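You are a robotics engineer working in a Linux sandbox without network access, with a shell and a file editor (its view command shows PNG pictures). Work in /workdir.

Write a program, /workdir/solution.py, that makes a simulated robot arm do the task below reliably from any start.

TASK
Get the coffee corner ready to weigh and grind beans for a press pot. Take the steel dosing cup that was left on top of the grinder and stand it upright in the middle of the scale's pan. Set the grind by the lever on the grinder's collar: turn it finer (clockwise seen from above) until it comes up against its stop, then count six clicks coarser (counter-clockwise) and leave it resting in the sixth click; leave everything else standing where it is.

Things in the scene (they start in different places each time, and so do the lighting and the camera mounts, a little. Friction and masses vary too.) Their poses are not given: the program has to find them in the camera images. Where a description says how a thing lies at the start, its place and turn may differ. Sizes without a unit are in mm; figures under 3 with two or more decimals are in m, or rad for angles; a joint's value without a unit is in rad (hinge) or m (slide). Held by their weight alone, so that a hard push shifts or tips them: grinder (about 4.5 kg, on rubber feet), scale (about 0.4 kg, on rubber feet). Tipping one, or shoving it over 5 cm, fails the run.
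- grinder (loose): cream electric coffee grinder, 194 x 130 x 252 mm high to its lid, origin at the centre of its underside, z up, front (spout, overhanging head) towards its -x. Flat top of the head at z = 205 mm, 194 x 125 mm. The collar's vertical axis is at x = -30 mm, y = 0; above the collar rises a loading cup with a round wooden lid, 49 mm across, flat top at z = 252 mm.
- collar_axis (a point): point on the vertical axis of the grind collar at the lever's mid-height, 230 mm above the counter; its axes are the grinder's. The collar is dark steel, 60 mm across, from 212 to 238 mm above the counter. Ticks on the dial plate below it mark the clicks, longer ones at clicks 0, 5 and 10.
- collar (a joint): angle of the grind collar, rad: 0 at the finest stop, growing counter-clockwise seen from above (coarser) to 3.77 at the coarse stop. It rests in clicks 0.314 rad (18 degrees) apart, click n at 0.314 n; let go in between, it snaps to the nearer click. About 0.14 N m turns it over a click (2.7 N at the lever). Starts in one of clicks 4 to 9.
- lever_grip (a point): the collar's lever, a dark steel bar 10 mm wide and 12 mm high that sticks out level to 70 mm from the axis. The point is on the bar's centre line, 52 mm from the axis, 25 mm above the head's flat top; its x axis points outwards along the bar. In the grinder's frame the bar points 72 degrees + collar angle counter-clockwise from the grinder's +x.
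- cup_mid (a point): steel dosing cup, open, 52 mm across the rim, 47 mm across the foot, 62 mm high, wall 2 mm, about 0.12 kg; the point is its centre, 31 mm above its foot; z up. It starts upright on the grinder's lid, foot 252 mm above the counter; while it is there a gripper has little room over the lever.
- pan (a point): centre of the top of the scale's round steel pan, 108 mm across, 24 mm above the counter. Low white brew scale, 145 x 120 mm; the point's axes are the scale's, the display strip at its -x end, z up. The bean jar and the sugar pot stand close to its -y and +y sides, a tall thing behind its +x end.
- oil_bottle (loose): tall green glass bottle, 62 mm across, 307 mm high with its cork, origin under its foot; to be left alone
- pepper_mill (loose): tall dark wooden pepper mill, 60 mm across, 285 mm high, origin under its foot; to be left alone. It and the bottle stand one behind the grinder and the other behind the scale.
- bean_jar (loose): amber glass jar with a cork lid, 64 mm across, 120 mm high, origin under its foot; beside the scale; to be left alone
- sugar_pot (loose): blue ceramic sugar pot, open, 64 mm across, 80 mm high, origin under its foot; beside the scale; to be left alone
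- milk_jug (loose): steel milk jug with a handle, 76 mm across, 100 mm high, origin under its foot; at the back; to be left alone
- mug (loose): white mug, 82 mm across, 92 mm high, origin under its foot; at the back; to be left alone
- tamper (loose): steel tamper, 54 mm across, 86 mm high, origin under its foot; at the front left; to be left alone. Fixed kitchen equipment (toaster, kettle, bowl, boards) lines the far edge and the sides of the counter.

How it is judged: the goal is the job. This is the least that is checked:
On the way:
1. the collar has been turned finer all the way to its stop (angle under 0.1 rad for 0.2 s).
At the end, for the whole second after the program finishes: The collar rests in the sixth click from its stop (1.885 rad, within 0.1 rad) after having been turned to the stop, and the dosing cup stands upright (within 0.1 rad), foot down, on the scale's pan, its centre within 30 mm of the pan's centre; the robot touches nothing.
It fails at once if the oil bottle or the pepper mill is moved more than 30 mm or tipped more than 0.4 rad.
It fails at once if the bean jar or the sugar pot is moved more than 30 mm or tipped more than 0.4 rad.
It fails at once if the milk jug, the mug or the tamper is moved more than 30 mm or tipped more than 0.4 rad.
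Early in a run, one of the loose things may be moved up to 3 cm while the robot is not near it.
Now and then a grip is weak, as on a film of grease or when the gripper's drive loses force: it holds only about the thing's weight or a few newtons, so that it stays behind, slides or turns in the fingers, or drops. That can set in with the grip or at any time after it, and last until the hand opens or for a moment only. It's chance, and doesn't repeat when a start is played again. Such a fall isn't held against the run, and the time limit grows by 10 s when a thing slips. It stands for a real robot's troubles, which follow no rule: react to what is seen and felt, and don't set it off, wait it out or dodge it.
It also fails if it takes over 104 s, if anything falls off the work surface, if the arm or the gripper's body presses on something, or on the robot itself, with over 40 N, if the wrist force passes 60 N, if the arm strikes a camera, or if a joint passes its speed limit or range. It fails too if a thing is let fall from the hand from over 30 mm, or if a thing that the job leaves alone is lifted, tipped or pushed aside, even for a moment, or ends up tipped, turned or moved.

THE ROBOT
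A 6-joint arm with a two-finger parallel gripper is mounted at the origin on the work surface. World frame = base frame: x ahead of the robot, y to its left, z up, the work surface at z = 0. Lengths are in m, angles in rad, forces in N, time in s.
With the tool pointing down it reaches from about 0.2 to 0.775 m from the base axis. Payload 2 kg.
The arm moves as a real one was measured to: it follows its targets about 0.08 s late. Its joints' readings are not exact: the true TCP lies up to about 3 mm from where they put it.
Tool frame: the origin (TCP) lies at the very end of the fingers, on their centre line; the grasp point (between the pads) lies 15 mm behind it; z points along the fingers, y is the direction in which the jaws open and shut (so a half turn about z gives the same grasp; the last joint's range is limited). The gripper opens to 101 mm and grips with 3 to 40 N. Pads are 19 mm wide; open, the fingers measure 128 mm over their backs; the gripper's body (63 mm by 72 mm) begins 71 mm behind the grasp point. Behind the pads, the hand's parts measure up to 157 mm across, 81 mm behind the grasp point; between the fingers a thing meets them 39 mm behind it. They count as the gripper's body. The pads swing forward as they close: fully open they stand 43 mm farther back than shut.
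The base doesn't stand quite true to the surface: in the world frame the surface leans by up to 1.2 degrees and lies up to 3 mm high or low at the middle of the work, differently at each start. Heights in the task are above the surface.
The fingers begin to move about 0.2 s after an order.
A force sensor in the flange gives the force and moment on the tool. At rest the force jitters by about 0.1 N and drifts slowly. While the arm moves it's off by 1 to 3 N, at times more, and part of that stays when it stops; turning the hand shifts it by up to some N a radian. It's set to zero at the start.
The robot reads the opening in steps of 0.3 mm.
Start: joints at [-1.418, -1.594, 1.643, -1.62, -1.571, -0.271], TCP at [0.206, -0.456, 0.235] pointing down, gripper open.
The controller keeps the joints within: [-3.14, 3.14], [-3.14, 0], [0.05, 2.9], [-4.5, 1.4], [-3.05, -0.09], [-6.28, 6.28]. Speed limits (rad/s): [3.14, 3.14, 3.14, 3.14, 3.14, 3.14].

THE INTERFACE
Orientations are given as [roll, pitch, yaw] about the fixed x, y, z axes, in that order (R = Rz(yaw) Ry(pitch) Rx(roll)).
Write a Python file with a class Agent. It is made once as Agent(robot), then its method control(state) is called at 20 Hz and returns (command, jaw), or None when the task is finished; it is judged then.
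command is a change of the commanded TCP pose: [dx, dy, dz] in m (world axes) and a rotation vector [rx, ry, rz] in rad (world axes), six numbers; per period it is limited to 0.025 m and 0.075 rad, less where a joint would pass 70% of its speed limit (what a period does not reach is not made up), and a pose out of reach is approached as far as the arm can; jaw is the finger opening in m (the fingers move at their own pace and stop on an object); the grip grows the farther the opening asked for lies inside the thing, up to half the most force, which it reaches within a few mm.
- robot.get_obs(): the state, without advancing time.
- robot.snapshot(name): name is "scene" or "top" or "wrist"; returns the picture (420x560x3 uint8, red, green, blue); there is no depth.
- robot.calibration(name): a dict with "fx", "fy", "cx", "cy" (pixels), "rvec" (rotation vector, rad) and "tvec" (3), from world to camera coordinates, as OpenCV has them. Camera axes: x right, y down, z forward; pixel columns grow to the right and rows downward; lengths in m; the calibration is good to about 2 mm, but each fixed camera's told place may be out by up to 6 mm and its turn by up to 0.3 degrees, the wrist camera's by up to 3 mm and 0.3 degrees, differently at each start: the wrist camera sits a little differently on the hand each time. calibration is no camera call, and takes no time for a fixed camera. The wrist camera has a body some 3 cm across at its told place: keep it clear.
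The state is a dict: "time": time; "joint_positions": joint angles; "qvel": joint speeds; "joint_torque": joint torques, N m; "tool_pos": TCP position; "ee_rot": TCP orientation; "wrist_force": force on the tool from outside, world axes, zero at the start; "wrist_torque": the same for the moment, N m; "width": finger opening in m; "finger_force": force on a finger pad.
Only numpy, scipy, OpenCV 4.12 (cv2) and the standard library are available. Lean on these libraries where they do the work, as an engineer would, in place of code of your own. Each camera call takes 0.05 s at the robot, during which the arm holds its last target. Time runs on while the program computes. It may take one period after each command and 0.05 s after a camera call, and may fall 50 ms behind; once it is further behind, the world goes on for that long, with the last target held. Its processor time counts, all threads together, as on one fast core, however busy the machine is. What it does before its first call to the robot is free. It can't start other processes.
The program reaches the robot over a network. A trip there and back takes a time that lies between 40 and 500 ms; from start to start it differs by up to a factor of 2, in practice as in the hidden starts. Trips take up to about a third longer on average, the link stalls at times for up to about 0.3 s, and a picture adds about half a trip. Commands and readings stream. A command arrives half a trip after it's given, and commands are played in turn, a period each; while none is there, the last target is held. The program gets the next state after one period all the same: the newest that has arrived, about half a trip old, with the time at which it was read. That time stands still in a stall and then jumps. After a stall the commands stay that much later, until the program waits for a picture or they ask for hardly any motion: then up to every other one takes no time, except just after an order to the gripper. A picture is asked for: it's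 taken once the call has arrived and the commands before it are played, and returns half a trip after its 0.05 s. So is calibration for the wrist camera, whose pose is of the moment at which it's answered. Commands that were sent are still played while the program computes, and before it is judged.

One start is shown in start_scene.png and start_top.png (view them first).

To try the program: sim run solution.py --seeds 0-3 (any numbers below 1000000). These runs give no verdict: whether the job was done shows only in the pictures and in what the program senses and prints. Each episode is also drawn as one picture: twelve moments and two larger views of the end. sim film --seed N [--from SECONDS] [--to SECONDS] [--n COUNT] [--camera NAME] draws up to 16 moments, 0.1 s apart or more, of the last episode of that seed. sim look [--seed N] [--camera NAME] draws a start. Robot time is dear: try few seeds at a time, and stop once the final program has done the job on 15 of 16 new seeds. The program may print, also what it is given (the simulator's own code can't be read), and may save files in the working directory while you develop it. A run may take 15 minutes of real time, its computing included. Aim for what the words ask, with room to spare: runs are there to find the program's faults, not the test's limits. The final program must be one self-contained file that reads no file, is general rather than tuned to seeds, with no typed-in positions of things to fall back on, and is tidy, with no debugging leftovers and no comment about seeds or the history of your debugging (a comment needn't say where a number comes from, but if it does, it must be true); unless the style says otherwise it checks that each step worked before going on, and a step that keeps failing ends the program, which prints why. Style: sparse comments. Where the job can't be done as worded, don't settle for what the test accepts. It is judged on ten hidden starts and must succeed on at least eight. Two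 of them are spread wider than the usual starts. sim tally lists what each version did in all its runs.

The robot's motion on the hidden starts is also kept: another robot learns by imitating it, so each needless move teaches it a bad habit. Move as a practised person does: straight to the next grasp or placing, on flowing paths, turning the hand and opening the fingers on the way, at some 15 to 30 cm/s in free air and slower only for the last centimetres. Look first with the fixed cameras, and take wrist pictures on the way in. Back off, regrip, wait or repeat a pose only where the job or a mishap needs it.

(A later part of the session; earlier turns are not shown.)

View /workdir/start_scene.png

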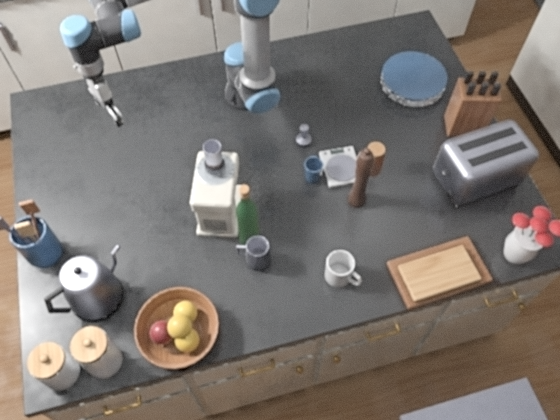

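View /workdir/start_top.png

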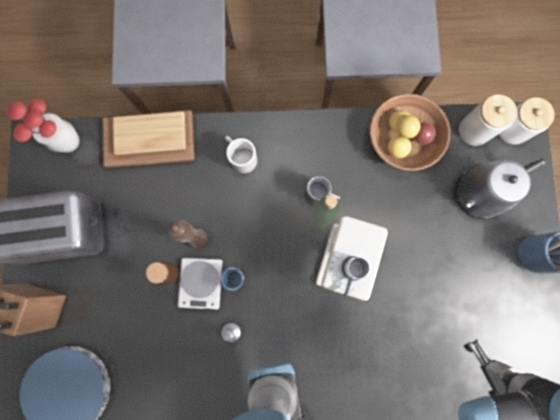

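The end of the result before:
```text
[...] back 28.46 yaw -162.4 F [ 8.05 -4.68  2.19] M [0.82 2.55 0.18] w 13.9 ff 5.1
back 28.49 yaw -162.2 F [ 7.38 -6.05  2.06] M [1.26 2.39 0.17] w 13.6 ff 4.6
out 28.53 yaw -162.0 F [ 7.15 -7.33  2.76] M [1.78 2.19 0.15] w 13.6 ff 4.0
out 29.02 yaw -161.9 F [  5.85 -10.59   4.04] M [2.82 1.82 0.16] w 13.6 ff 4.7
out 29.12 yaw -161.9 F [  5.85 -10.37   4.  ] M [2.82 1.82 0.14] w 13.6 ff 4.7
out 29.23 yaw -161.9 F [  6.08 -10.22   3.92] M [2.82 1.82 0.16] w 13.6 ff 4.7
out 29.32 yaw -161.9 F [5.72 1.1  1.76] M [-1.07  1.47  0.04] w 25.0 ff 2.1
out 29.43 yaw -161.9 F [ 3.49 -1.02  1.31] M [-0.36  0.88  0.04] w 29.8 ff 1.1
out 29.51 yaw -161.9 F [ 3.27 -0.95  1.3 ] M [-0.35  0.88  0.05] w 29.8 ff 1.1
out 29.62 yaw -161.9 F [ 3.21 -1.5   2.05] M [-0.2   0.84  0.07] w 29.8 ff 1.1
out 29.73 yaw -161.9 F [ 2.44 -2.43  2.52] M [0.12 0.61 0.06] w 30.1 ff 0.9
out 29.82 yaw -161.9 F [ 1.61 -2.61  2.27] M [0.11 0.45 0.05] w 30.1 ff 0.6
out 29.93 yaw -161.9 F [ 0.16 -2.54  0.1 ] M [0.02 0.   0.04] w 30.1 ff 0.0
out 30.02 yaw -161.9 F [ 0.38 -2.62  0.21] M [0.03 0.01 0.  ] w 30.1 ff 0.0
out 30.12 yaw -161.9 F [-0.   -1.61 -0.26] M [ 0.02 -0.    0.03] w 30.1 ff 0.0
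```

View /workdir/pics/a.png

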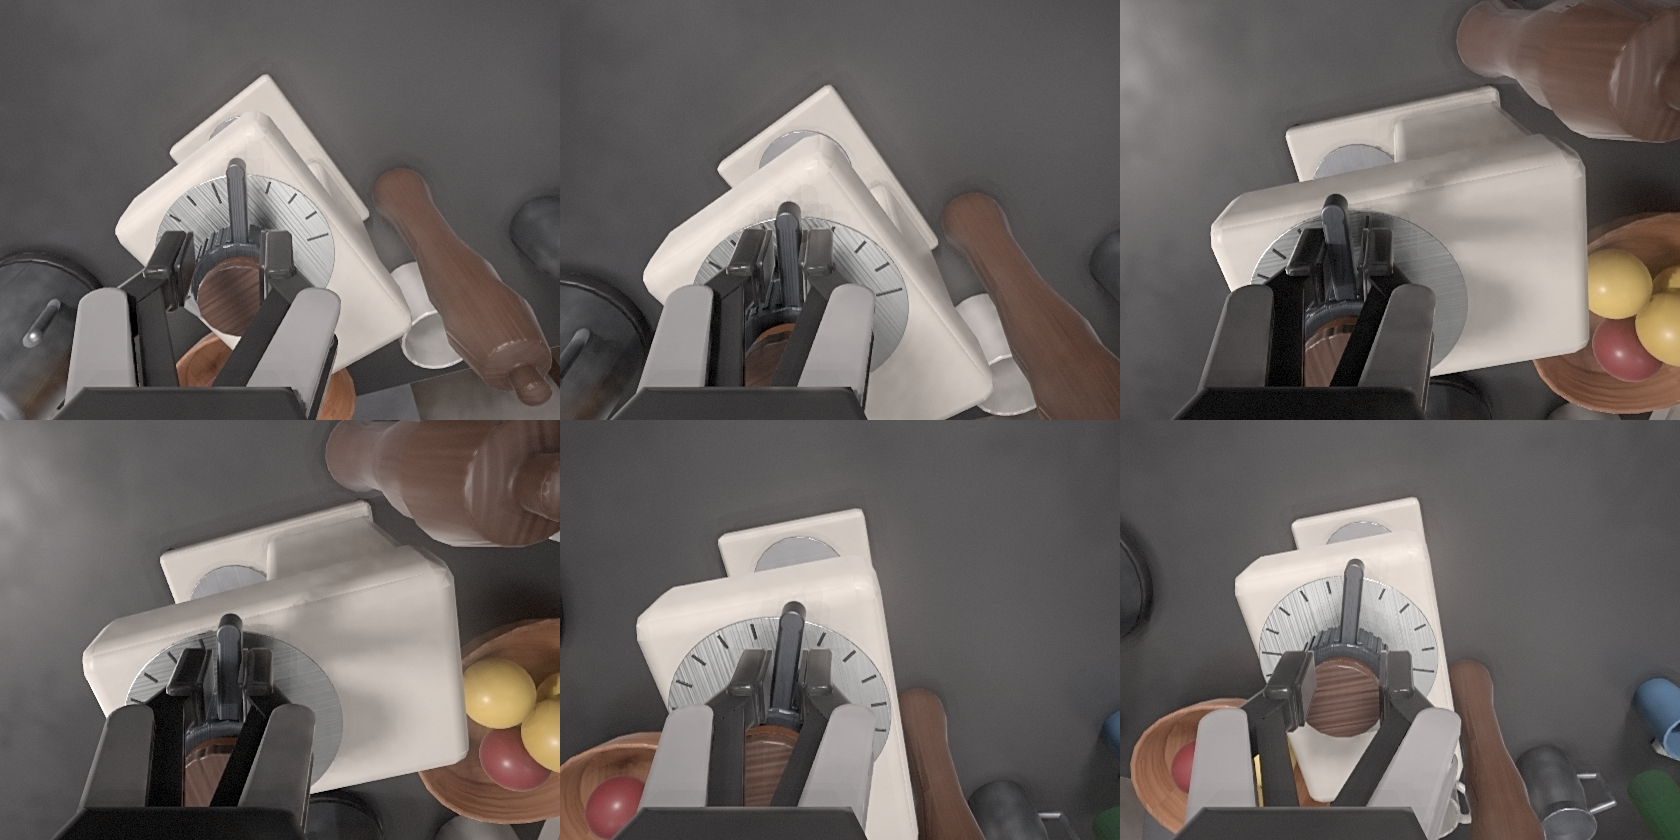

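```bash
cd /workdir; python3 - <<'E'
s=open('ex2.py').read()
a=s.index("        v=s.pic('wrist');dial,h=find_dial")
s=s[:a].replace("'/workdir/d/f%d","'/workdir/d/g%d").replace("s.jaw=.076","s.jaw=.034")+'''        v=s.pic('wrist');dial,h=find_dial(v,dial,h)
        for dy,dz,r in ((.9,.125,.02),(0,.125,.03),(-.8,.125,.02),(-1.5,.13,.01),(-.5,.22,0),(0,.15,-.01)):
            yield from s.go(pose_at(dial+up(dz)+r*unit(h-np.pi+dy),h-np.pi+dy))
            yield from s.wait(2)
            s.pic('wrist')
'''
open('ex4.py','w').write(s)
E
sim run ex4.py --seeds 0-2 | head -20
python3 -c "
from lib import *
o=[]
for f in sorted(glob.glob('d/g*.pkl')):
  L,P=pickle.load(open(f,'rb'));o+=[cv2.resize(P[i][1][200:300,140:310],None,fx=4,fy=4,interpolation=cv2.INTER_CUBIC) for i in (3,6,7)]
for f in sorted(glob.glob('d/f*.pkl')):
  L,P=pickle.load(open(f,'rb'));o+=[cv2.resize(P[5][1][200:300,140:310],None,fx=4,fy=4,interpolation=cv2.INTER_CUBIC)]
save('a',grid(o,3))"
```

View /workdir/pics/a.png

```text
seed 0: ran (16.05 s, 0.14 s of it while the program computed)
  peaks (forces smoothed over 0.04 s; joint_speed as a share of its limit): {'wrist_N': 0.9, 'joint_speed': 0.39}
seed 1: ran (15.22 s, 0.09 s of it while the program computed)
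  peaks (forces smoothed over 0.04 s; joint_speed as a share of its limit): {'wrist_N': 0.68, 'joint_speed': 0.38}
seed 2: ran (16.32 s, 0.11 s of it while the program computed)
  peaks (forces smoothed over 0.04 s; joint_speed as a share of its limit): {'wrist_N': 0.58, 'joint_speed': 0.39}
seed 0 drawn, picture: /workdir/pics/film_23_0.png
seed 1 drawn, picture: /workdir/pics/film_23_1.png
seed 2 drawn, picture: /workdir/pics/film_23_2.png
3 run
```

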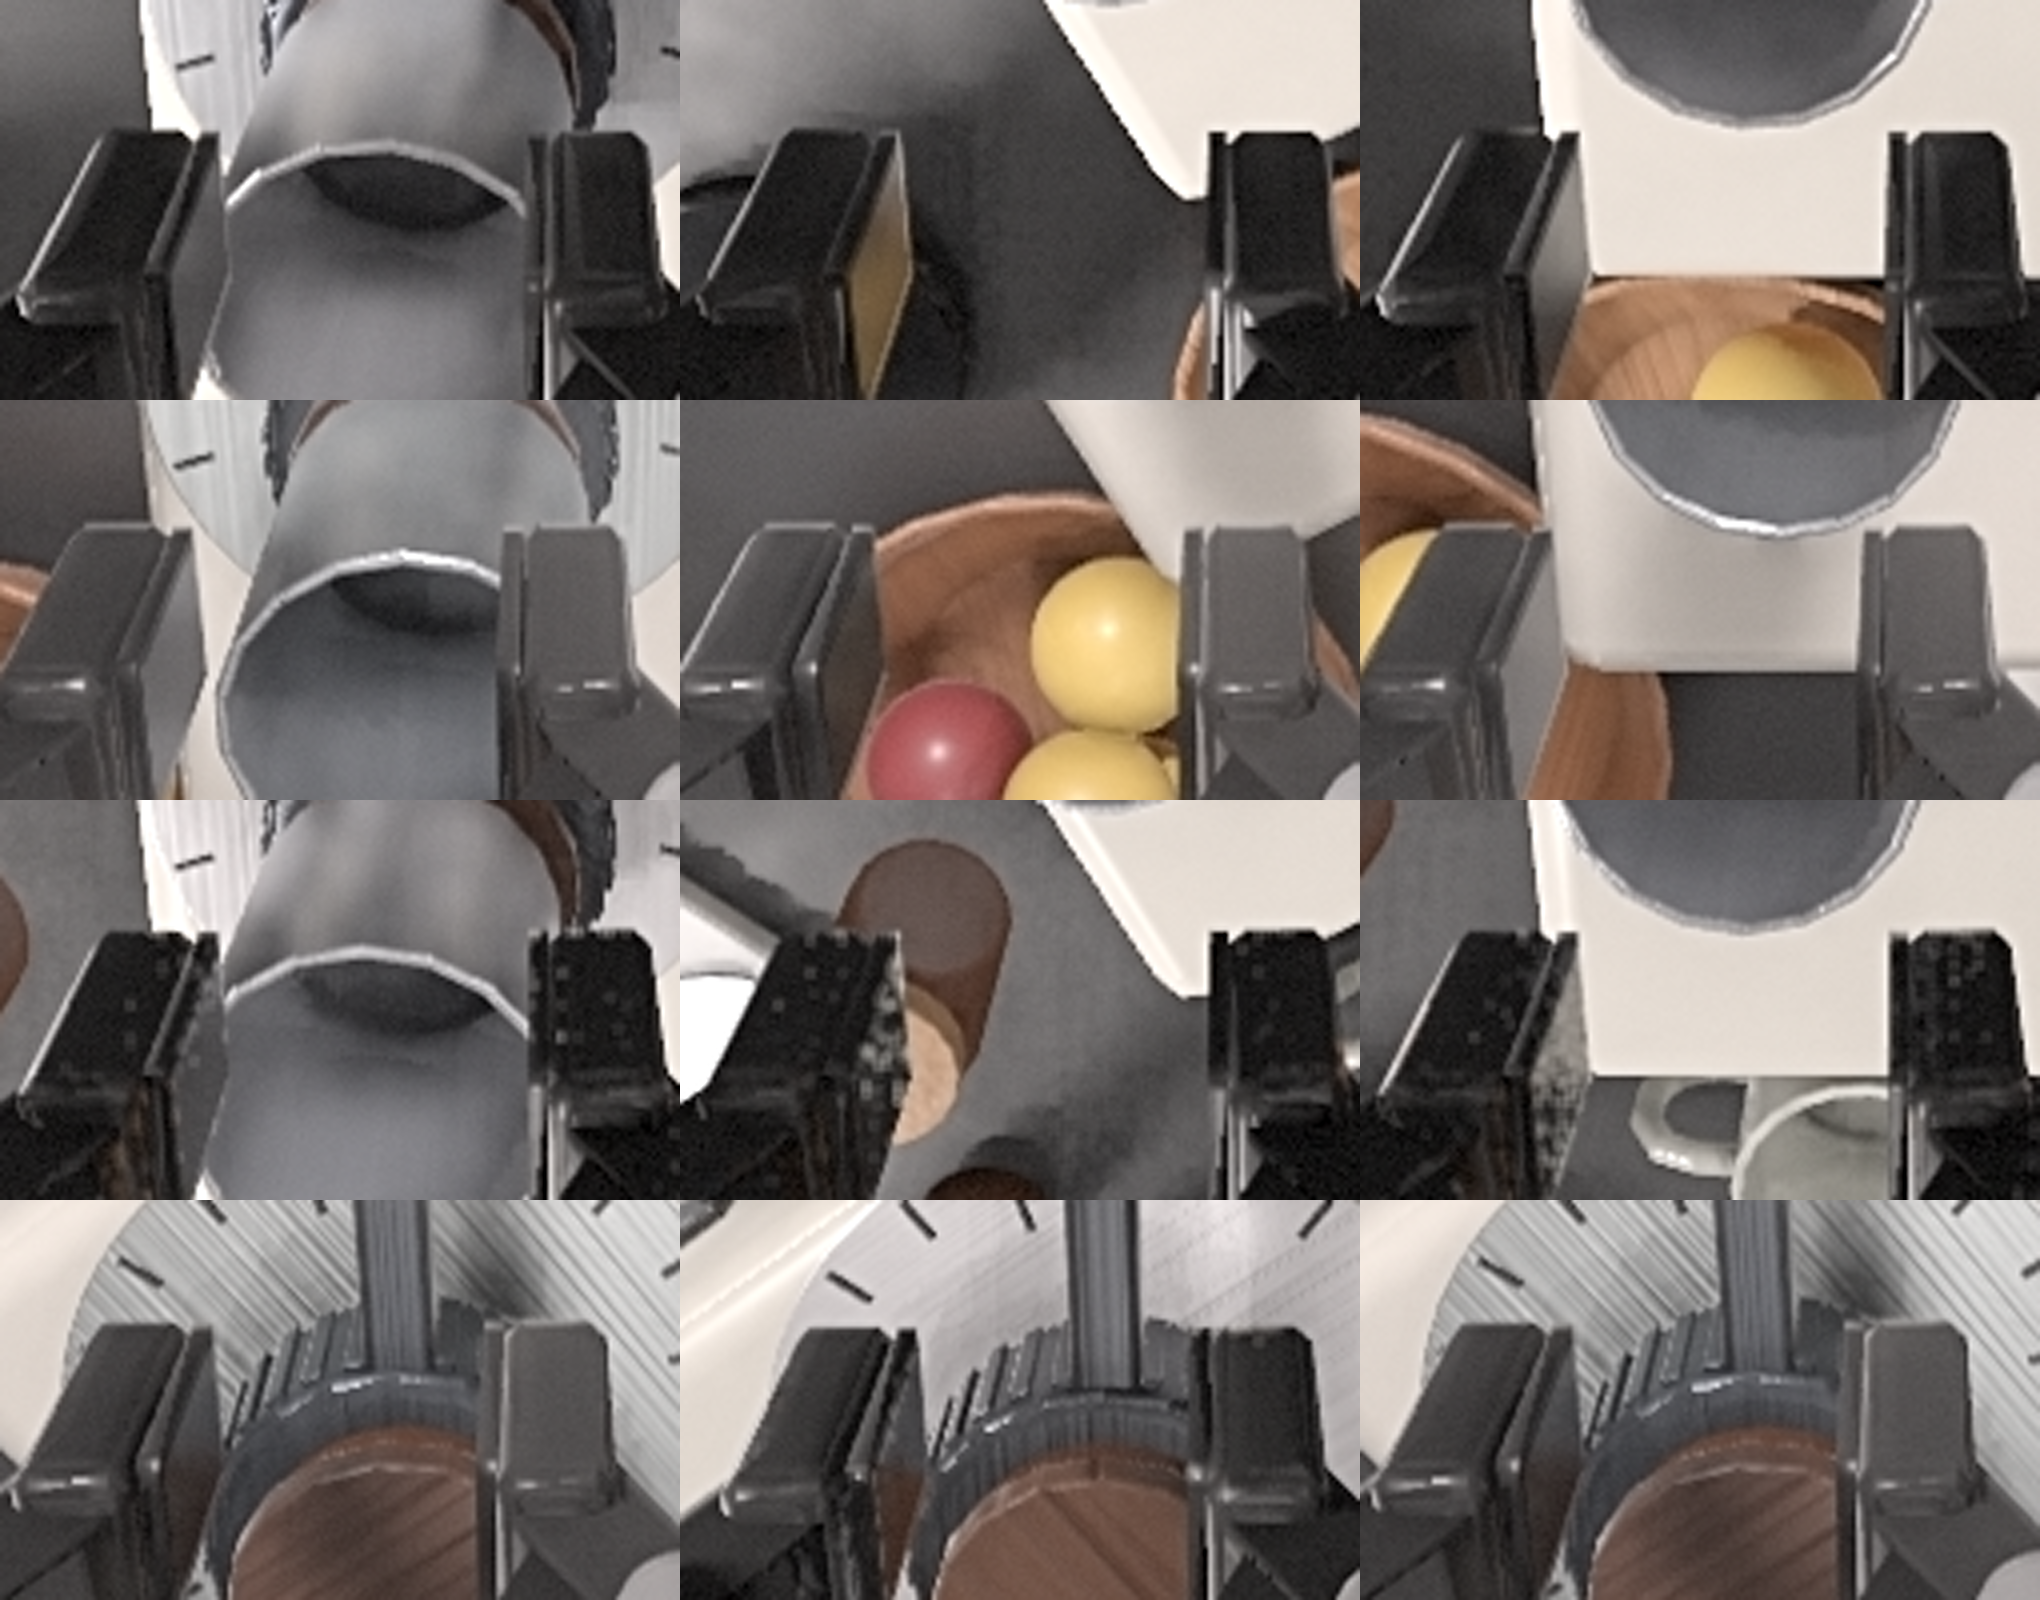

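```bash
cd /workdir; cat > cal.py <<'E'
from lib import *
from part_vision import *
from scipy.optimize import least_squares
from scipy.ndimage import map_coordinates
np.set_printoptions(precision=2,suppress=True,linewidth=170)
clicks=np.arange(13);rad=np.where(clicks%5==0,.049,.052);ticks=rad*np.exp(1j*(STOP_BEARING+CLICK*clicks))
res=[]
for f in sorted(glob.glob('d/g*.pkl')):
  L,P=pickle.load(open(f,'rb'));top=View(P[0][1],P[0][2]);g=find_box(top,grinder_pattern,HEAD_Z)
  dial=g[0]+AXIS_X*unit(g[1])+up(.002);h=g[1];O=[]
  for p in P[1:]:
    v=View(p[1],p[2]);r=find_dial(v,dial,h)
    if r is None: print('miss');continue
    dial,h=r;print(dial*1e3,np.degrees(h))
    m,l,w=dark_marks(v,dial,.08,.004,.27)
    ob=p[4];T=Rot.from_euler('xyz',ob['ee_rot']).as_matrix()
    for k,t in enumerate(ticks):
      e=abs(m-complex(*dial[:2])-t*np.exp(1j*h));i=e.argmin()
      if e[i]<.0007: O.append((k,v.project(np.array([m[i].real,m[i].imag,dial[2]])),T,ob['tool_pos']))
    R0=T.T@v.rot;c0=T.T@(v.pos-ob['tool_pos']);K=v.matrix
  def F(x):
    R=R0@Rot.from_rotvec(x[3:6]).as_matrix();D=Rot.from_euler('zxy',[h+x[9],x[10],x[11]]).as_matrix();o=[]
    for k,uv,T,p in O:
      X=dial+x[6:9]+D@np.array([ticks[k].real,ticks[k].imag,0])*(1+x[12])
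      q=K@R.T@(T.T@(X-p)-c0-x[:3]);o+=list(q[:2]/q[2]-uv)
    return np.r_[o,x[:3]/.003*.2,x[3:6]/.004*.2]
  s=least_squares(F,np.zeros(13),x_scale=.001,loss='soft_l1',f_scale=.3);x=s.x
  print('off',x[:3]*1e3,'rot',np.degrees(x[3:6]),'dial',(dial+x[6:9])*1e3,'tilt',np.degrees(x[10:12]),'r',52*(1+x[12]),'rms',s.fun.std(),len(O))
  R=R0@Rot.from_rotvec(x[3:6]).as_matrix();c=c0+x[:3]
  G=P[7][1].min(2).astype(float)
  def edge(prof,k0):
    d=np.abs(np.diff(prof));i=d.argmax();w=d[max(i-1,0):i+2];return k0+.5+(w*np.arange(max(i-1,0),max(i-1,0)+len(w))).sum()/w.sum()
  ui=edge(G[238:255,258:276].mean(0),258);i0=int(ui)
  vt=edge(G[225:240,i0+11:i0+24].mean(1),225);uo=edge(G[242:246,i0+24:i0+38].mean(0),i0+24);uo2=edge(G[258:262,i0+26:i0+40].mean(0),i0+26)
  ul=edge(G[234:237,i0-83:i0-70].mean(0),i0-83)
  print(ui,vt,uo,uo2,ul,P[7][4]['width'])
  def back(u,v,xx=None,zz=None):
    d=R@np.linalg.solve(K,[u,v,1]);t=(xx-c[0])/d[0] if zz is None else (zz-c[2])/d[2];return (c+t*d)*1e3
  print('top',back(ui,vt,zz=-.0039),'inner',back(ui,246,.0095),'outer',back(uo,243.5,.0095),back(uo2,259.5,.0095),'left inner',back(ul,235,zz=-.0039))
  res.append((c,R))
print(c0,Rot.from_matrix(R0).as_rotvec())
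E
python3 cal.py
```

```text
[ 539.48 -286.23  202.94] -13.801867478848628
[ 539.07 -283.94  204.01] -13.726362123704053
[ 539.19 -286.08  203.74] -13.795293108039003
[ 537.8  -287.98  202.36] -13.744539585657945
[ 535.65 -287.92  202.35] -13.595350507846403
[ 538.6  -287.27  203.11] -13.684404248654909
[ 539.37 -285.97  203.71] -13.705229038835443
off [2.63 0.3  0.  ] rot [ 0.05  0.05 -0.17] dial [ 536.8  -285.05  203.15] tilt [ 0.7  -0.57] r 52.05480309694284 rms 0.165178811756155 73
271.4663970130678 232.46233766233766 302.31572164948454 304.3301886792453 194.10787671232876 0.03408
top [ 8.8 16.8 -3.9] inner [  9.5   16.95 -17.49] outer [  9.5   29.93 -15.28] [  9.5   30.02 -28.28] left inner [  7.43 -17.82  -3.9 ]
[ 568.69 -308.93  208.63] 17.741241976258173
[ 569.31 -305.76  210.  ] 17.68791003507661
[ 568.44 -308.96  208.89] 17.742506239238036
[ 565.25 -309.85  210.08] 17.994973842226006
[ 562.8  -308.8   210.76] 17.89751560626807
[ 566.62 -310.12  209.09] 17.95909423008001
[ 568.31 -308.93  209.5 ] 17.807905231332406
off [1.39 2.93 0.  ] rot [0.07 0.11 0.07] dial [ 565.45 -306.07  209.11] tilt [-0.05  1.03] r 51.991028754300636 rms 0.15178863362520953 75
264.7664233576642 231.25596816976127 296.31198347107437 298.1964856230032 187.70110192837467 0.03408
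top [ 8.25 16.61 -3.9 ] inner [  9.5   16.98 -19.55] outer [  9.5   30.04 -17.48] [  9.5   30.21 -30.31] left inner [  6.45 -17.86  -3.9 ]
[565.55  83.79 212.78] -14.13677981371345
[566.1   85.74 212.57] -14.059012370437472
[565.34  83.79 213.05] -14.04709586393847
[563.64  82.84 212.75] -14.034045915848315
[561.89  83.22 212.75] -14.07849092122687
[564.11  82.67 213.87] -13.957358446365484
[565.31  83.5  213.29] -14.133687882014732
off [ 2.39 -1.01  0.  ] rot [0.04 0.4  0.01] dial [563.58  85.42 211.75] tilt [ 0.65 -0.15] r 52.164642581237004 rms 0.1348100087031097 74
271.79605633802817 232.548802946593 303.2105911330049 305.3173575129534 193.95841035120148 0.03408
top [ 8.49 16.78 -3.9 ] inner [  9.5   16.83 -17.96] outer [  9.5   30.02 -15.85] [  9.5   30.03 -28.82] left inner [  7.3 -18.   -3.9]
[ 0.09  0.02 -0.17] [-0.34 -0.34  1.55]
```

```bash
cd /workdir; cat >> part_vision.py <<'E'


def find_mount_error(view, tcp, tool):
    """Shift of the wrist camera, in tool axes, that puts the fingers' outline where it is seen."""
    inner, outer, tip = LEVER_OPENING / 2, LEVER_OPENING / 2 + 0.013, -pad_retreat(LEVER_OPENING)
    edges = []
    for side in (-1, 1):
        edges += [(0.0085, side * y, tip, 1, 0, 0) for y in inner + np.linspace(0.004, 0.010, 9)]
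        edges += [(0.0095, side * outer, z, 0, side, 0) for z in tip - np.linspace(0.006, 0.02, 7)]
    edges += [(0.0095, inner, z, 0, -1, 0) for z in tip - np.linspace(0.002, 0.012, 5)]
    points, normals = np.hsplit(np.array(edges), 2)
    span = np.arange(-0.005, 0.00501, 0.0002)
    shifts = np.stack(np.meshgrid(span, span, [0.0]), -1).reshape(-1, 1, 3)
    outside, inside = (np.log(10 + view.sample(view.grey, tcp + (points + gap * normals - shifts) @ tool.T))
                       for gap in (0.0004, -0.0004))
    score = np.tanh(outside - inside).mean(axis=1)
    return shifts[np.argmax(score), 0] if score.max() > 0.15 else None
E
sed -i 's/^PAN_X, BUTTONS_X.*/&\n\nCUP_OPENING, RELEASE_OPENING, LEVER_OPENING = 0.076, 0.063, 0.030/' part_vision.py
cat > t2.py <<'E'
from lib import *
exec(open('part_vision.py').read()+open('part_motion.py').read())
import time
for f in sorted(glob.glob('d/f*.pkl')):
  L,P=pickle.load(open(f,'rb'))
  for i in (5,10):
    v=View(P[i][1],P[i][2]);ob=P[i][4];T=Rot.from_euler('xyz',ob['ee_rot']).as_matrix();t=time.time()
    print(find_mount_error(v,ob['tool_pos'],T),time.time()-t)
E
python3 t2.py
cat >> part_motion.py <<'E'


def hand_spheres(width):
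    """Spheres (x, y, z, radius) in tool axes that cover the fingers, the gripper and its camera."""
    tip, half = -pad_retreat(width), width / 2
    spheres = [(0, 0, z, 0.045) for z in (-0.125, -0.165, -0.21, -0.26, -0.30)]
    spheres += [(0.095, 0.019, -0.174, 0.028), (0.06, 0.01, -0.185, 0.025)]
    for side in (-1, 1):
        spheres += [(0, side * (half + 0.006), tip - 0.010, 0.010),
                    (0, side * (half + 0.007), tip - 0.028, 0.012),
                    (0, side * (half + 0.013), tip - 0.053, 0.018),
                    (0, side * (half / 2 + 0.018), tip / 2 - 0.080, 0.020)]
    return np.array(spheres)


def arm_spheres(tcp, pointing):
    """Spheres on the wrist and forearm, and the length of arm to spare, for each tool pose."""
    wrist = tcp - 0.333 * pointing
    radius = np.maximum(np.hypot(wrist[:, 0], wrist[:, 1]), 0.14)
    bearing = np.arctan2(wrist[:, 1], wrist[:, 0]) - np.arcsin(0.1333 / radius)
    left = np.c_[-np.sin(bearing), np.cos(bearing), 0 * bearing]
    inward = np.cross(left, pointing)
    knee = wrist + 0.0997 * inward / np.linalg.norm(inward, axis=1, keepdims=True)
    forearm_end = knee - 0.1333 * left
    chord = forearm_end - up(0.1625)
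    span = np.linalg.norm(chord, axis=1, keepdims=True)
    rise = np.sqrt(np.maximum(0.41 ** 2 - span ** 2 / 4, 0))
    elbow = up(0.1625) + chord / 2 + rise * np.cross(chord / span, left)
    centres = [wrist, (wrist + knee) / 2, knee, knee - 0.07 * left, knee - 0.16 * left]
    centres += [forearm_end + share * (elbow - forearm_end) for share in (0, 0.17, 0.35, 0.55)]
    spare = np.minimum(0.815 - span[:, 0], radius - 0.2)
    return np.stack(centres, axis=1), np.full(len(centres), 0.042), spare


def block(centre, height, radius, half=(0.0, 0.0), heading=0.0):
    """An upright obstacle: a rectangle grown by radius, or a plain cylinder."""
    return np.r_[centre[:2], height, radius, half, heading]


def clearance(poses, spheres, blocks):
    """The least gap to any block for each pose; negative also where the arm cannot reach."""
    tools = attitude(poses).as_matrix()
    arm, arm_radii, spare = arm_spheres(poses[:, :3], tools[:, :, 2])
    hand = poses[:, None, :3] + spheres[:, :3] @ tools.transpose(0, 2, 1)
    centres = np.concatenate([hand, arm], axis=1)[..., None]
    x, y, height, radius, half_x, half_y, heading = np.array(blocks).T
    local = (centres[:, :, 0] - x + 1j * (centres[:, :, 1] - y)) * np.exp(-1j * heading)
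    aside = np.hypot(np.maximum(abs(local.real) - half_x, 0), np.maximum(abs(local.imag) - half_y, 0)) - radius
    above = centres[:, :, 2] - height
    gaps = np.hypot(np.maximum(aside, 0), np.maximum(above, 0)) + np.minimum(np.maximum(aside, above), 0)
    gaps = (gaps.min(axis=2) - np.r_[spheres[:, 3], arm_radii]).min(axis=1)
    return np.where(spare < 0, np.minimum(gaps, spare), gaps)


def route(leave, arrive, spheres, blocks):
    """The shortest of a family of smooth paths that keeps a margin to the blocks."""
    a, b = leave[-1], arrive[0]
    ends = np.array([leave[0], arrive[-1]])
    end_gaps = clearance(ends, spheres, blocks)
    options = []
    for level in (0, 0.2, 0.28, 0.33, 0.37, 0.41, 0.45):
        for bulge in (0, 0.04, 0.08, 0.13, 0.19):
            middle = a + np.outer([0.2, 0.8], b - a)
            if 0 < level <= middle[:, 2].min():
                continue
            middle[:, 2] = np.maximum(middle[:, 2], level)
            radii = np.linalg.norm(middle[:, :2], axis=1, keepdims=True)
            middle[:, :2] *= np.maximum(radii - bulge, np.minimum(radii, 0.33)) / radii
            points = [*leave, *middle, *arrive]
            path = spline(points, 36)
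            options.append((np.linalg.norm(np.diff(path[:, :3], axis=0), axis=1).sum(), points, path))
    best = -np.inf, None
    for _, points, path in sorted(options, key=lambda option: option[0]):
        from_ends = np.linalg.norm(path[:, None, :3] - ends[:, :3], axis=2)
        margin = np.minimum(0.045, (end_gaps - 0.006 + 0.2 * np.maximum(from_ends - 0.07, 0)).min(axis=1))
        gaps = clearance(path, spheres, blocks)
        spare = (gaps - margin).min()
        if spare > best[0]:
            best = spare, points, (gaps - np.minimum(margin, 0.005)).min()
        if spare >= 0:
            break
    if best[2] < 0:
        raise Failure("there is no clear path for the hand")
    return spline(best[1], 120)
E
cat > part_agent.py <<'E'


class Agent:
    def __init__(self, robot):
        self.robot = robot
        self.state = robot.get_obs()
        self.pose = pose_at(self.state["tool_pos"], self.state["ee_rot"][2])
        self.jaw = self.state["width"]
        self.mount_error = np.zeros(3)
        self.job = self.run()

    def control(self, state):
        self.fresh = state["time"] > self.state["time"]
        self.state = state
        try:
            target = next(self.job, None)
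        except Failure as reason:
            print(f"Stopped: {reason}.")
            return None
        if target is None:
            return None
        turn = (attitude(target) * attitude(self.pose).inv()).as_rotvec()
        command = np.r_[target[:3] - self.pose[:3], turn]
        self.pose = target
        return command, self.jaw

    def run(self):
        self.survey()
        yield from self.move_cup()
        yield from self.set_grind()
        print("Done: the cup stands on the pan and the lever rests in the sixth click.")

    # Sensing

    def tool(self):
        return Rotation.from_euler("xyz", self.state["ee_rot"]).as_matrix()

    def fixed_view(self, name):
        return View(self.robot.snapshot(name), self.robot.calibration(name))

    def wrist_view(self):
        image = self.robot.snapshot("wrist")
        self.state = self.robot.get_obs()
        tool = self.tool()
        place = self.state["tool_pos"] + tool @ (self.camera_place + self.mount_error)
        return View(image, self.lens, tool @ self.camera_turn, place)

    def survey(self):
        views = self.first_views = [self.fixed_view("top"), self.fixed_view("scene")]
        asked = self.robot.get_obs()["time"]
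        self.lens = self.robot.calibration("wrist")
        self.state = self.robot.get_obs()
        self.lag = 1.2 * (self.state["time"] - asked) + 0.13
        camera = View(views[0].image, self.lens)
        self.camera_turn = self.tool().T @ camera.rot
        self.camera_place = self.tool().T @ (camera.pos - self.state["tool_pos"])

        grinder, self.grinder_heading, seen = find_box(views[0], grinder_pattern, HEAD_Z)
        if seen < 35:
            raise Failure("the grinder is not in the top picture")
        scale, self.scale_heading, seen = find_box(views[0], scale_pattern, SCALE_Z)
        if seen < 35:
            raise Failure("the scale is not in the top picture")
        self.dial = grinder + AXIS_X * unit(self.grinder_heading) + up(DIAL_Z - HEAD_Z)
        self.pan = scale + PAN_X * unit(self.scale_heading) + up(PAN_Z - SCALE_Z)

        masks = [colour_masks(view) for view in views]
        self.bystanders = []
        for name, (radius, height, _) in BYSTANDERS.items():
            hosts = (scale, grinder) if height > 0.2 else (scale,)
            place, fit = max((find_bystander(name, views, masks, around(host, 0.23)) for host in hosts),
                             key=lambda found: found[1])
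            if fit < 0.15:
                raise Failure(f"the {name} is not in the pictures")
            self.bystanders.append(block(place, height, radius))

        # Wind the last joint the way that leaves it room for the swing to the stop.
        last_joint = np.arctan2(self.dial[1], self.dial[0]) - self.grinder_heading - STOP_BEARING
        self.winding = -2 * np.pi if last_joint < 0.05 else 0.0

    def blocks(self):
        lift = self.dial[2] - DIAL_Z
        grinder = self.dial - AXIS_X * unit(self.grinder_heading)
        scale = self.pan - PAN_X * unit(self.scale_heading)
        return [*self.bystanders,
                block(grinder, DIAL_Z + lift, 0.005, (0.092, 0.06), self.grinder_heading),
                block(self.dial, LEVER_Z + 0.006 + lift, 0.07),
                block(self.dial, LID_Z + lift, 0.03),
                block(scale, self.pan[2], 0.005, (0.068, 0.055), self.scale_heading)]

    def facing(self, bearing):
        """Yaw that puts the wrist camera towards this bearing."""
        return bearing + self.winding

    def see_dial(self, view):
        found = find_dial(view, self.dial, self.grinder_heading)
        if found is not None:
            self.dial, self.grinder_heading = found
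        return found is not None

    # Moving

    def follow(self, path, speed=0.28, grip=None, halt=None):
        """Run along the path; order the grip just before its end. False if halt() cut it short."""
        poses = timed(path, speed)
        for k, pose in enumerate(poses):
            if halt and halt():
                # Brake along the same path.
                ticks = k - 1 + np.cumsum([0.8, 0.6, 0.4, 0.2, 0])
                yield from np.stack([np.interp(ticks, range(len(poses)), c) for c in poses.T], axis=1)
                return False
            if grip is not None and k >= len(poses) - 5:
                self.jaw = grip
            yield pose
        return True

    def descend(self, goal, **options):
        approach = goal - np.r_[attitude(goal).apply([0, 0, 1]), 0, 0] * (self.pose[2] - goal[2])
        path = spline([self.pose, 0.75 * approach + 0.25 * goal, 0.4 * approach + 0.6 * goal, goal])
        return (yield from self.follow(path, 0.16, **options))

    def wait_for(self, condition, seconds):
        for _ in range(round((seconds + 2 * self.lag) / DT)):
            if condition():
                return True
            yield self.pose
        return False

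    def gripped(self, least, most):
        """Wait for the fingers to close; true if they hold firmly at a width in the range."""
        def firm():
            return least < self.state["width"] < most and self.state["finger_force"] > 10
        yield from self.wait_for(lambda: firm() or self.state["width"] < least, 0.9)
        return firm()

    def release(self, opening):
        held = self.state["width"]
        self.jaw = opening
        if not (yield from self.wait_for(lambda: self.state["width"] > min(held + 0.004, opening - 0.001), 1.5)):
            raise Failure("the fingers do not open")

    # The cup

    def move_cup(self):
        self.jaw = CUP_OPENING
        rim = self.dial + up(LID_Z - DIAL_Z + CUP_HEIGHT)
        hover = pose_at(rim + up(0.025), self.facing(self.grinder_heading + np.pi))
        blocks = [*self.blocks(), block(rim, rim[2], CUP_RADIUS)]
        yield from self.follow(route([self.pose], [raised(hover, 0.03), hover], hand_spheres(0.08), blocks))
        view = self.wrist_view()
        if not self.see_dial(view):
            raise Failure("dial")
        self.collar = find_collar_angle(view, self.dial, self.grinder_heading)
        rim, clearness = find_rim(view, self.dial + up(LID_Z - DIAL_Z + CUP_HEIGHT), 0.02)
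        yield from self.descend(pose_at(rim - up(0.048), self.pose[3]), grip=0.03)
        ok = yield from self.gripped(0.044, 0.055)
        print('grip', ok, self.state['width'], self.state['finger_force'])
        spheres = np.r_[hand_spheres(0.052), [(0, 0, -0.008, 0.027), (0, 0, -0.03, 0.027)]]
        options = [pose_at(self.pan + up(0.014), self.facing(self.scale_heading + np.pi + s)) for s in (-0.7, 0.7)]
        gaps = clearance(np.array(options), hand_spheres(RELEASE_OPENING), self.bystanders)
        print('gaps', gaps)
        place = options[np.argmax([min(g, 0.025) - 0.005 * abs(o[3] - self.pose[3]) for g, o in zip(gaps, options)])]
        hover = raised(place, 0.11)
        path = route([self.pose, raised(self.pose, 0.04), raised(self.pose, 0.07)], [raised(hover, 0.05), hover], spheres, self.blocks())
        ok = yield from self.follow(path, halt=lambda: self.state["width"] < 0.042)
        if not ok:
            raise Failure('lost')
        view = self.wrist_view()
        self.pan, self.scale_heading = find_pan(view, self.pan, self.scale_heading)
        print('in hand', find_rim(view, self.pose[:3] + up(0.048), 0.01), self.pose)
        place = pose_at(self.pan + up(0.014), self.pose[3])
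        free = self.state["wrist_force"][2]
        yield from self.descend(raised(place, 0.002))
        while not (self.state["tool_pos"][2] < place[2] + 0.005 and self.state["wrist_force"][2] - free > 3):
            if self.pose[2] < place[2] - 0.008:
                raise Failure('no contact')
            yield raised(self.pose, -0.0012 / self.lag * DT)
        print('contact', self.state['tool_pos'][2] - place[2])
        self.jaw = RELEASE_OPENING
        for _ in range(7):
            yield self.pose
        view = self.wrist_view()
        print('placed', self.state['width'], find_rim(view, self.pan + up(CUP_HEIGHT), 0.02), self.pan)

    # The lever

    def lever_pose(self, angle, lead=0.0):
        bearing = self.grinder_heading + STOP_BEARING + angle
        return pose_at(self.dial + GRIP_RADIUS * unit(bearing) + up(0.012), self.facing(bearing) + lead)

    def wrench(self):
        """Force at the fingers (the sideways part from the quieter moments) and twist, in tool axes."""
        tool = self.tool()
        moment = tool.T @ self.state["wrist_torque"]
        along = tool[:, 2] @ self.state["wrist_force"]
        return np.array([moment[1] / 0.33, -moment[0] / 0.33, along, moment[2]])

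    def turn(self, start, end, idle):
        angles = timed(np.outer(np.linspace(start, end, 60), [GRIP_RADIUS, 0, 0, 0, 0]),
                       TURN_RATE * GRIP_RADIUS, 0.07)[:, 0] / GRIP_RADIUS
        leads = LEAD * gaussian_filter1d(np.gradient(np.r_[start, angles, end], DT)[1:-1], 1, mode="constant")
        for angle, lead in zip(angles, leads):
            self.comply(idle)
            yield self.lever_pose(angle, lead)

    def comply(self, idle):
        if self.fresh:
            outward, _, along, _ = self.wrench() - idle
            give = np.clip([outward, 0, 0.5 * (along + 8)], -12, 12)
            self.dial = self.dial + self.tool() @ give * DT / (8000 * (0.6 + 1.5 * self.lag))

    def set_grind(self):
        hover = raised(self.lever_pose(self.collar), 0.055)
        cup = block(self.pan, self.pan[2] + CUP_HEIGHT, CUP_RADIUS)
        path = route([self.pose, raised(self.pose, 0.05), raised(self.pose, 0.10)], [raised(hover, 0.02), hover],
                     hand_spheres(RELEASE_OPENING), [*self.blocks(), cup])
        for pose in timed(path, 0.28):
            if pose[2] > self.pan[2] + CUP_HEIGHT + 0.02:
                self.jaw = LEVER_OPENING
            yield pose
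        view = self.wrist_view()
        idle = self.wrench()
        error = find_mount_error(view, self.state["tool_pos"], self.tool())
        print('mount', error)
        self.mount_error += error
        view.pos = view.pos + self.tool() @ error
        if not self.see_dial(view):
            raise Failure("dial")
        angle = find_collar_angle(view, self.dial, self.grinder_heading)
        d0, h0 = self.dial, self.grinder_heading
        print(self.dial, self.grinder_heading, angle / CLICK)
        angle = round(angle / CLICK) * CLICK
        yield from self.descend(self.lever_pose(angle), grip=LEVER_JAW)
        print((yield from self.gripped(0.007, 0.013)))
        self.idle = idle
        yield from self.turn(angle, 0, idle)
        angle = 0
        while True:
            _, across, _, twist = self.wrench() - idle
            seen = wrap(self.state["ee_rot"][2] - self.grinder_heading - STOP_BEARING)
            if seen < 0.04 and twist + across * GRIP_RADIUS < -0.35:
                break
            angle -= 0.0012 / self.lag * DT / GRIP_RADIUS
            if angle < -0.12:
                raise Failure('no stop')
            yield self.lever_pose(angle)
        print('stop at', np.degrees(seen), 'moved', (self.dial - d0) * 1e3)
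        yield from self.turn(angle, WANTED_CLICK * CLICK, idle)
        print('moved', (self.dial - d0) * 1e3)
        self.jaw = LEVER_OPENING
        for _ in range(5):
            yield self.pose
        yield from self.follow(spline([self.pose, raised(self.pose, 0.065)]), 0.2)
        view = self.wrist_view()
        self.see_dial(view)
        print('grinder moved', (self.dial - d0) * 1e3, np.degrees(self.grinder_heading - h0),
              'click', find_collar_angle(view, self.dial, self.grinder_heading) / CLICK)


TURN_RATE, LEAD, LEVER_JAW = 0.5, 0.15, 0.006
E
sed -i 's/^GRIP_RADIUS = .*/GRIP_RADIUS = 0.056/' part_vision.py
cat > wrap.txt <<'E'


import pickle as _pk, time as _tm, traceback as _tb
np.set_printoptions(precision=4, suppress=True, linewidth=170)
_Base = Agent
class Agent(_Base):
    def __init__(s, r):
        s.log = []; s.pics = []
        super().__init__(r)
    def wrist_view(s):
        v = super().wrist_view(); s.pics.append(('wrist', v.image, v.matrix, v.rot, v.pos, s.state)); return v
    def fixed_view(s, n):
        v = super().fixed_view(n); s.pics.append((n, v.image, v.matrix, v.rot, v.pos, s.state)); return v
    def control(s, st):
        try: out = super().control(st)
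        except Exception:
            print(_tb.format_exc()); out = None
        g = s.job; names = []
        while g is not None and hasattr(g, 'gi_code'):
            names.append(g.gi_code.co_name); g = g.gi_yieldfrom
        s.log.append((st, s.pose, s.jaw, '/'.join(names[1:]), s.wrench()))
        if out is None:
            n = '/workdir/d/r%d.pkl' % (_tm.time() * 100 % 1e8); print(n, 'lag %.2f' % s.lag)
            _pk.dump((s.log, s.pics), open(n, 'wb'))
        return out
E
cat > mk.sh <<'E'
cat part_vision.py part_motion.py part_agent.py > solution.py; cat solution.py wrap.txt > dev.py
E
cat > lev.py <<'E'
from lib import *
import sys
fs=sorted(glob.glob('d/r*.pkl'))[-int(sys.argv[1]):]
o=[]
for f in fs:
  L,P=pickle.load(open(f,'rb'));im=np.full((330,1500,3),255,np.uint8)
  ks=[k for k,l in enumerate(L) if 'turn' in l[3]]
  if not ks: continue
  k0=max(ks[0]-22,0);S=L[k0:ks[-1]+25];W=np.array([l[4] for l in S]);W=W-W[:3].mean(0);t=np.array([l[0]['time'] for l in S]);t-=t[0]
  for v in range(-20,21,5): cv2.line(im,(0,165-v*7),(1500,165-v*7),(0,0,0) if v==0 else (215,215,215),1)
  for y,c in((W[:,0],(0,160,0)),(W[:,2],(0,160,255)),(W[:,3]/.056,(200,0,200)),(W[:,1],(255,0,0))):
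    cv2.polylines(im,[np.c_[t*120,165-y*7].astype(np.int32)],False,c,1,cv2.LINE_AA)
  cv2.putText(im,f+' red tangential, green radial, blue z, purple twist/r; 5 N grid',(5,15),0,.5,(0,0,0));o.append(im)
  print(f,'Fy',W[:,1].min().round(1),W[:,1].max().round(1),'Fx',W[:,0].min().round(1),W[:,0].max().round(1),'w',max(l[0]['width'] for l in L[ks[0]:ks[-1]]))
save('a',np.vstack(o))
E
sh mk.sh; sim run dev.py --seeds 0-1; python3 lev.py 2
```

View /workdir/pics/a.png

```text
[0.0022 0.003  0.    ] 0.027451276779174805
[0.002  0.0032 0.    ] 0.02423882484436035
[0.0028 0.0004 0.    ] 0.0207364559173584
[0.0026 0.0002 0.    ] 0.020861148834228516
[0.0022 0.003  0.    ] 0.018706560134887695
[0.0022 0.0034 0.    ] 0.01672053337097168
seed 0: ran (28.29 s, 0.15 s of it while the program computed)
  peaks (forces smoothed over 0.04 s; joint_speed as a share of its limit): {'wrist_N': 19.99, 'joint_speed': 0.4}
  printed:
    grip True 0.0497 20.3078119594295
    gaps [0.0259 0.0247]
    in hand (array([ 0.6529, -0.231 ,  0.196 ]), 0.6647566556930542) [ 0.6539 -0.2305  0.148  -3.7194  0.    ]
    contact 0.0008255983807825343
    placed 0.063048 (array([ 0.6518, -0.2354,  0.088 ]), 0.7535780668258667) [ 0.6513 -0.2339  0.026 ]
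    mount [0.0026 0.0004 0.    ]
    [0.5635 0.0845 0.2126] -0.24685127407256716 9.0
    True
    stop at -1.4203449222370446 moved [-1.2977  1.3396  0.1515]
    moved [-1.37    1.3135 -0.0812]
    grinder moved [-2.1884  0.2636  0.7006] 0.5183464490425006 click 5.972222222222222
    Done: the cup stands on the pan and the lever rests in the sixth click.
    /workdir/d/r21596242.pkl lag 0.24
seed 1: ran (25.05 s, 0.11 s of it while the program computed)
  peaks (forces smoothed over 0.04 s; joint_speed as a share of its limit): {'wrist_N': 16.16, 'joint_speed': 0.38}
  printed:
    grip True 0.050268 17.726281458353697
    gaps [0.0227 0.0211]
    in hand (array([0.6069, 0.163 , 0.196 ]), 0.6575428247451782) [ 0.6059  0.1665  0.148  -2.5638  0.    ]
    contact -0.0002776365439503131
    placed 0.063048 (array([0.6187, 0.1541, 0.0873]), 0.694360077381134) [0.6167 0.1576 0.0253]
    mount [0.002 0.003 0.   ]
    [ 0.5654 -0.3066  0.2087] 0.3151238268682981 4.027777777777779
    True
    stop at -1.374616365764907 moved [-0.4438  0.5846 -0.7752]
    moved [-0.132   0.5985 -1.2746]
    grinder moved [0.133  0.0795 0.7344] -0.27620297948867334 click 6.055555555555555
    Done: the cup stands on the pan and the lever rests in the sixth click.
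    /workdir/d/r21595887.pkl lag 0.28
seed 0 drawn, picture: /workdir/pics/film_25_0.png
seed 1 drawn, picture: /workdir/pics/film_25_1.png
2 run
d/r21595887.pkl Fy -10.4 10.0 Fx -5.3 5.8 w 0.009656000000000001
d/r21596242.pkl Fy -16.2 12.1 Fx -4.0 8.9 w 0.009656000000000001
```

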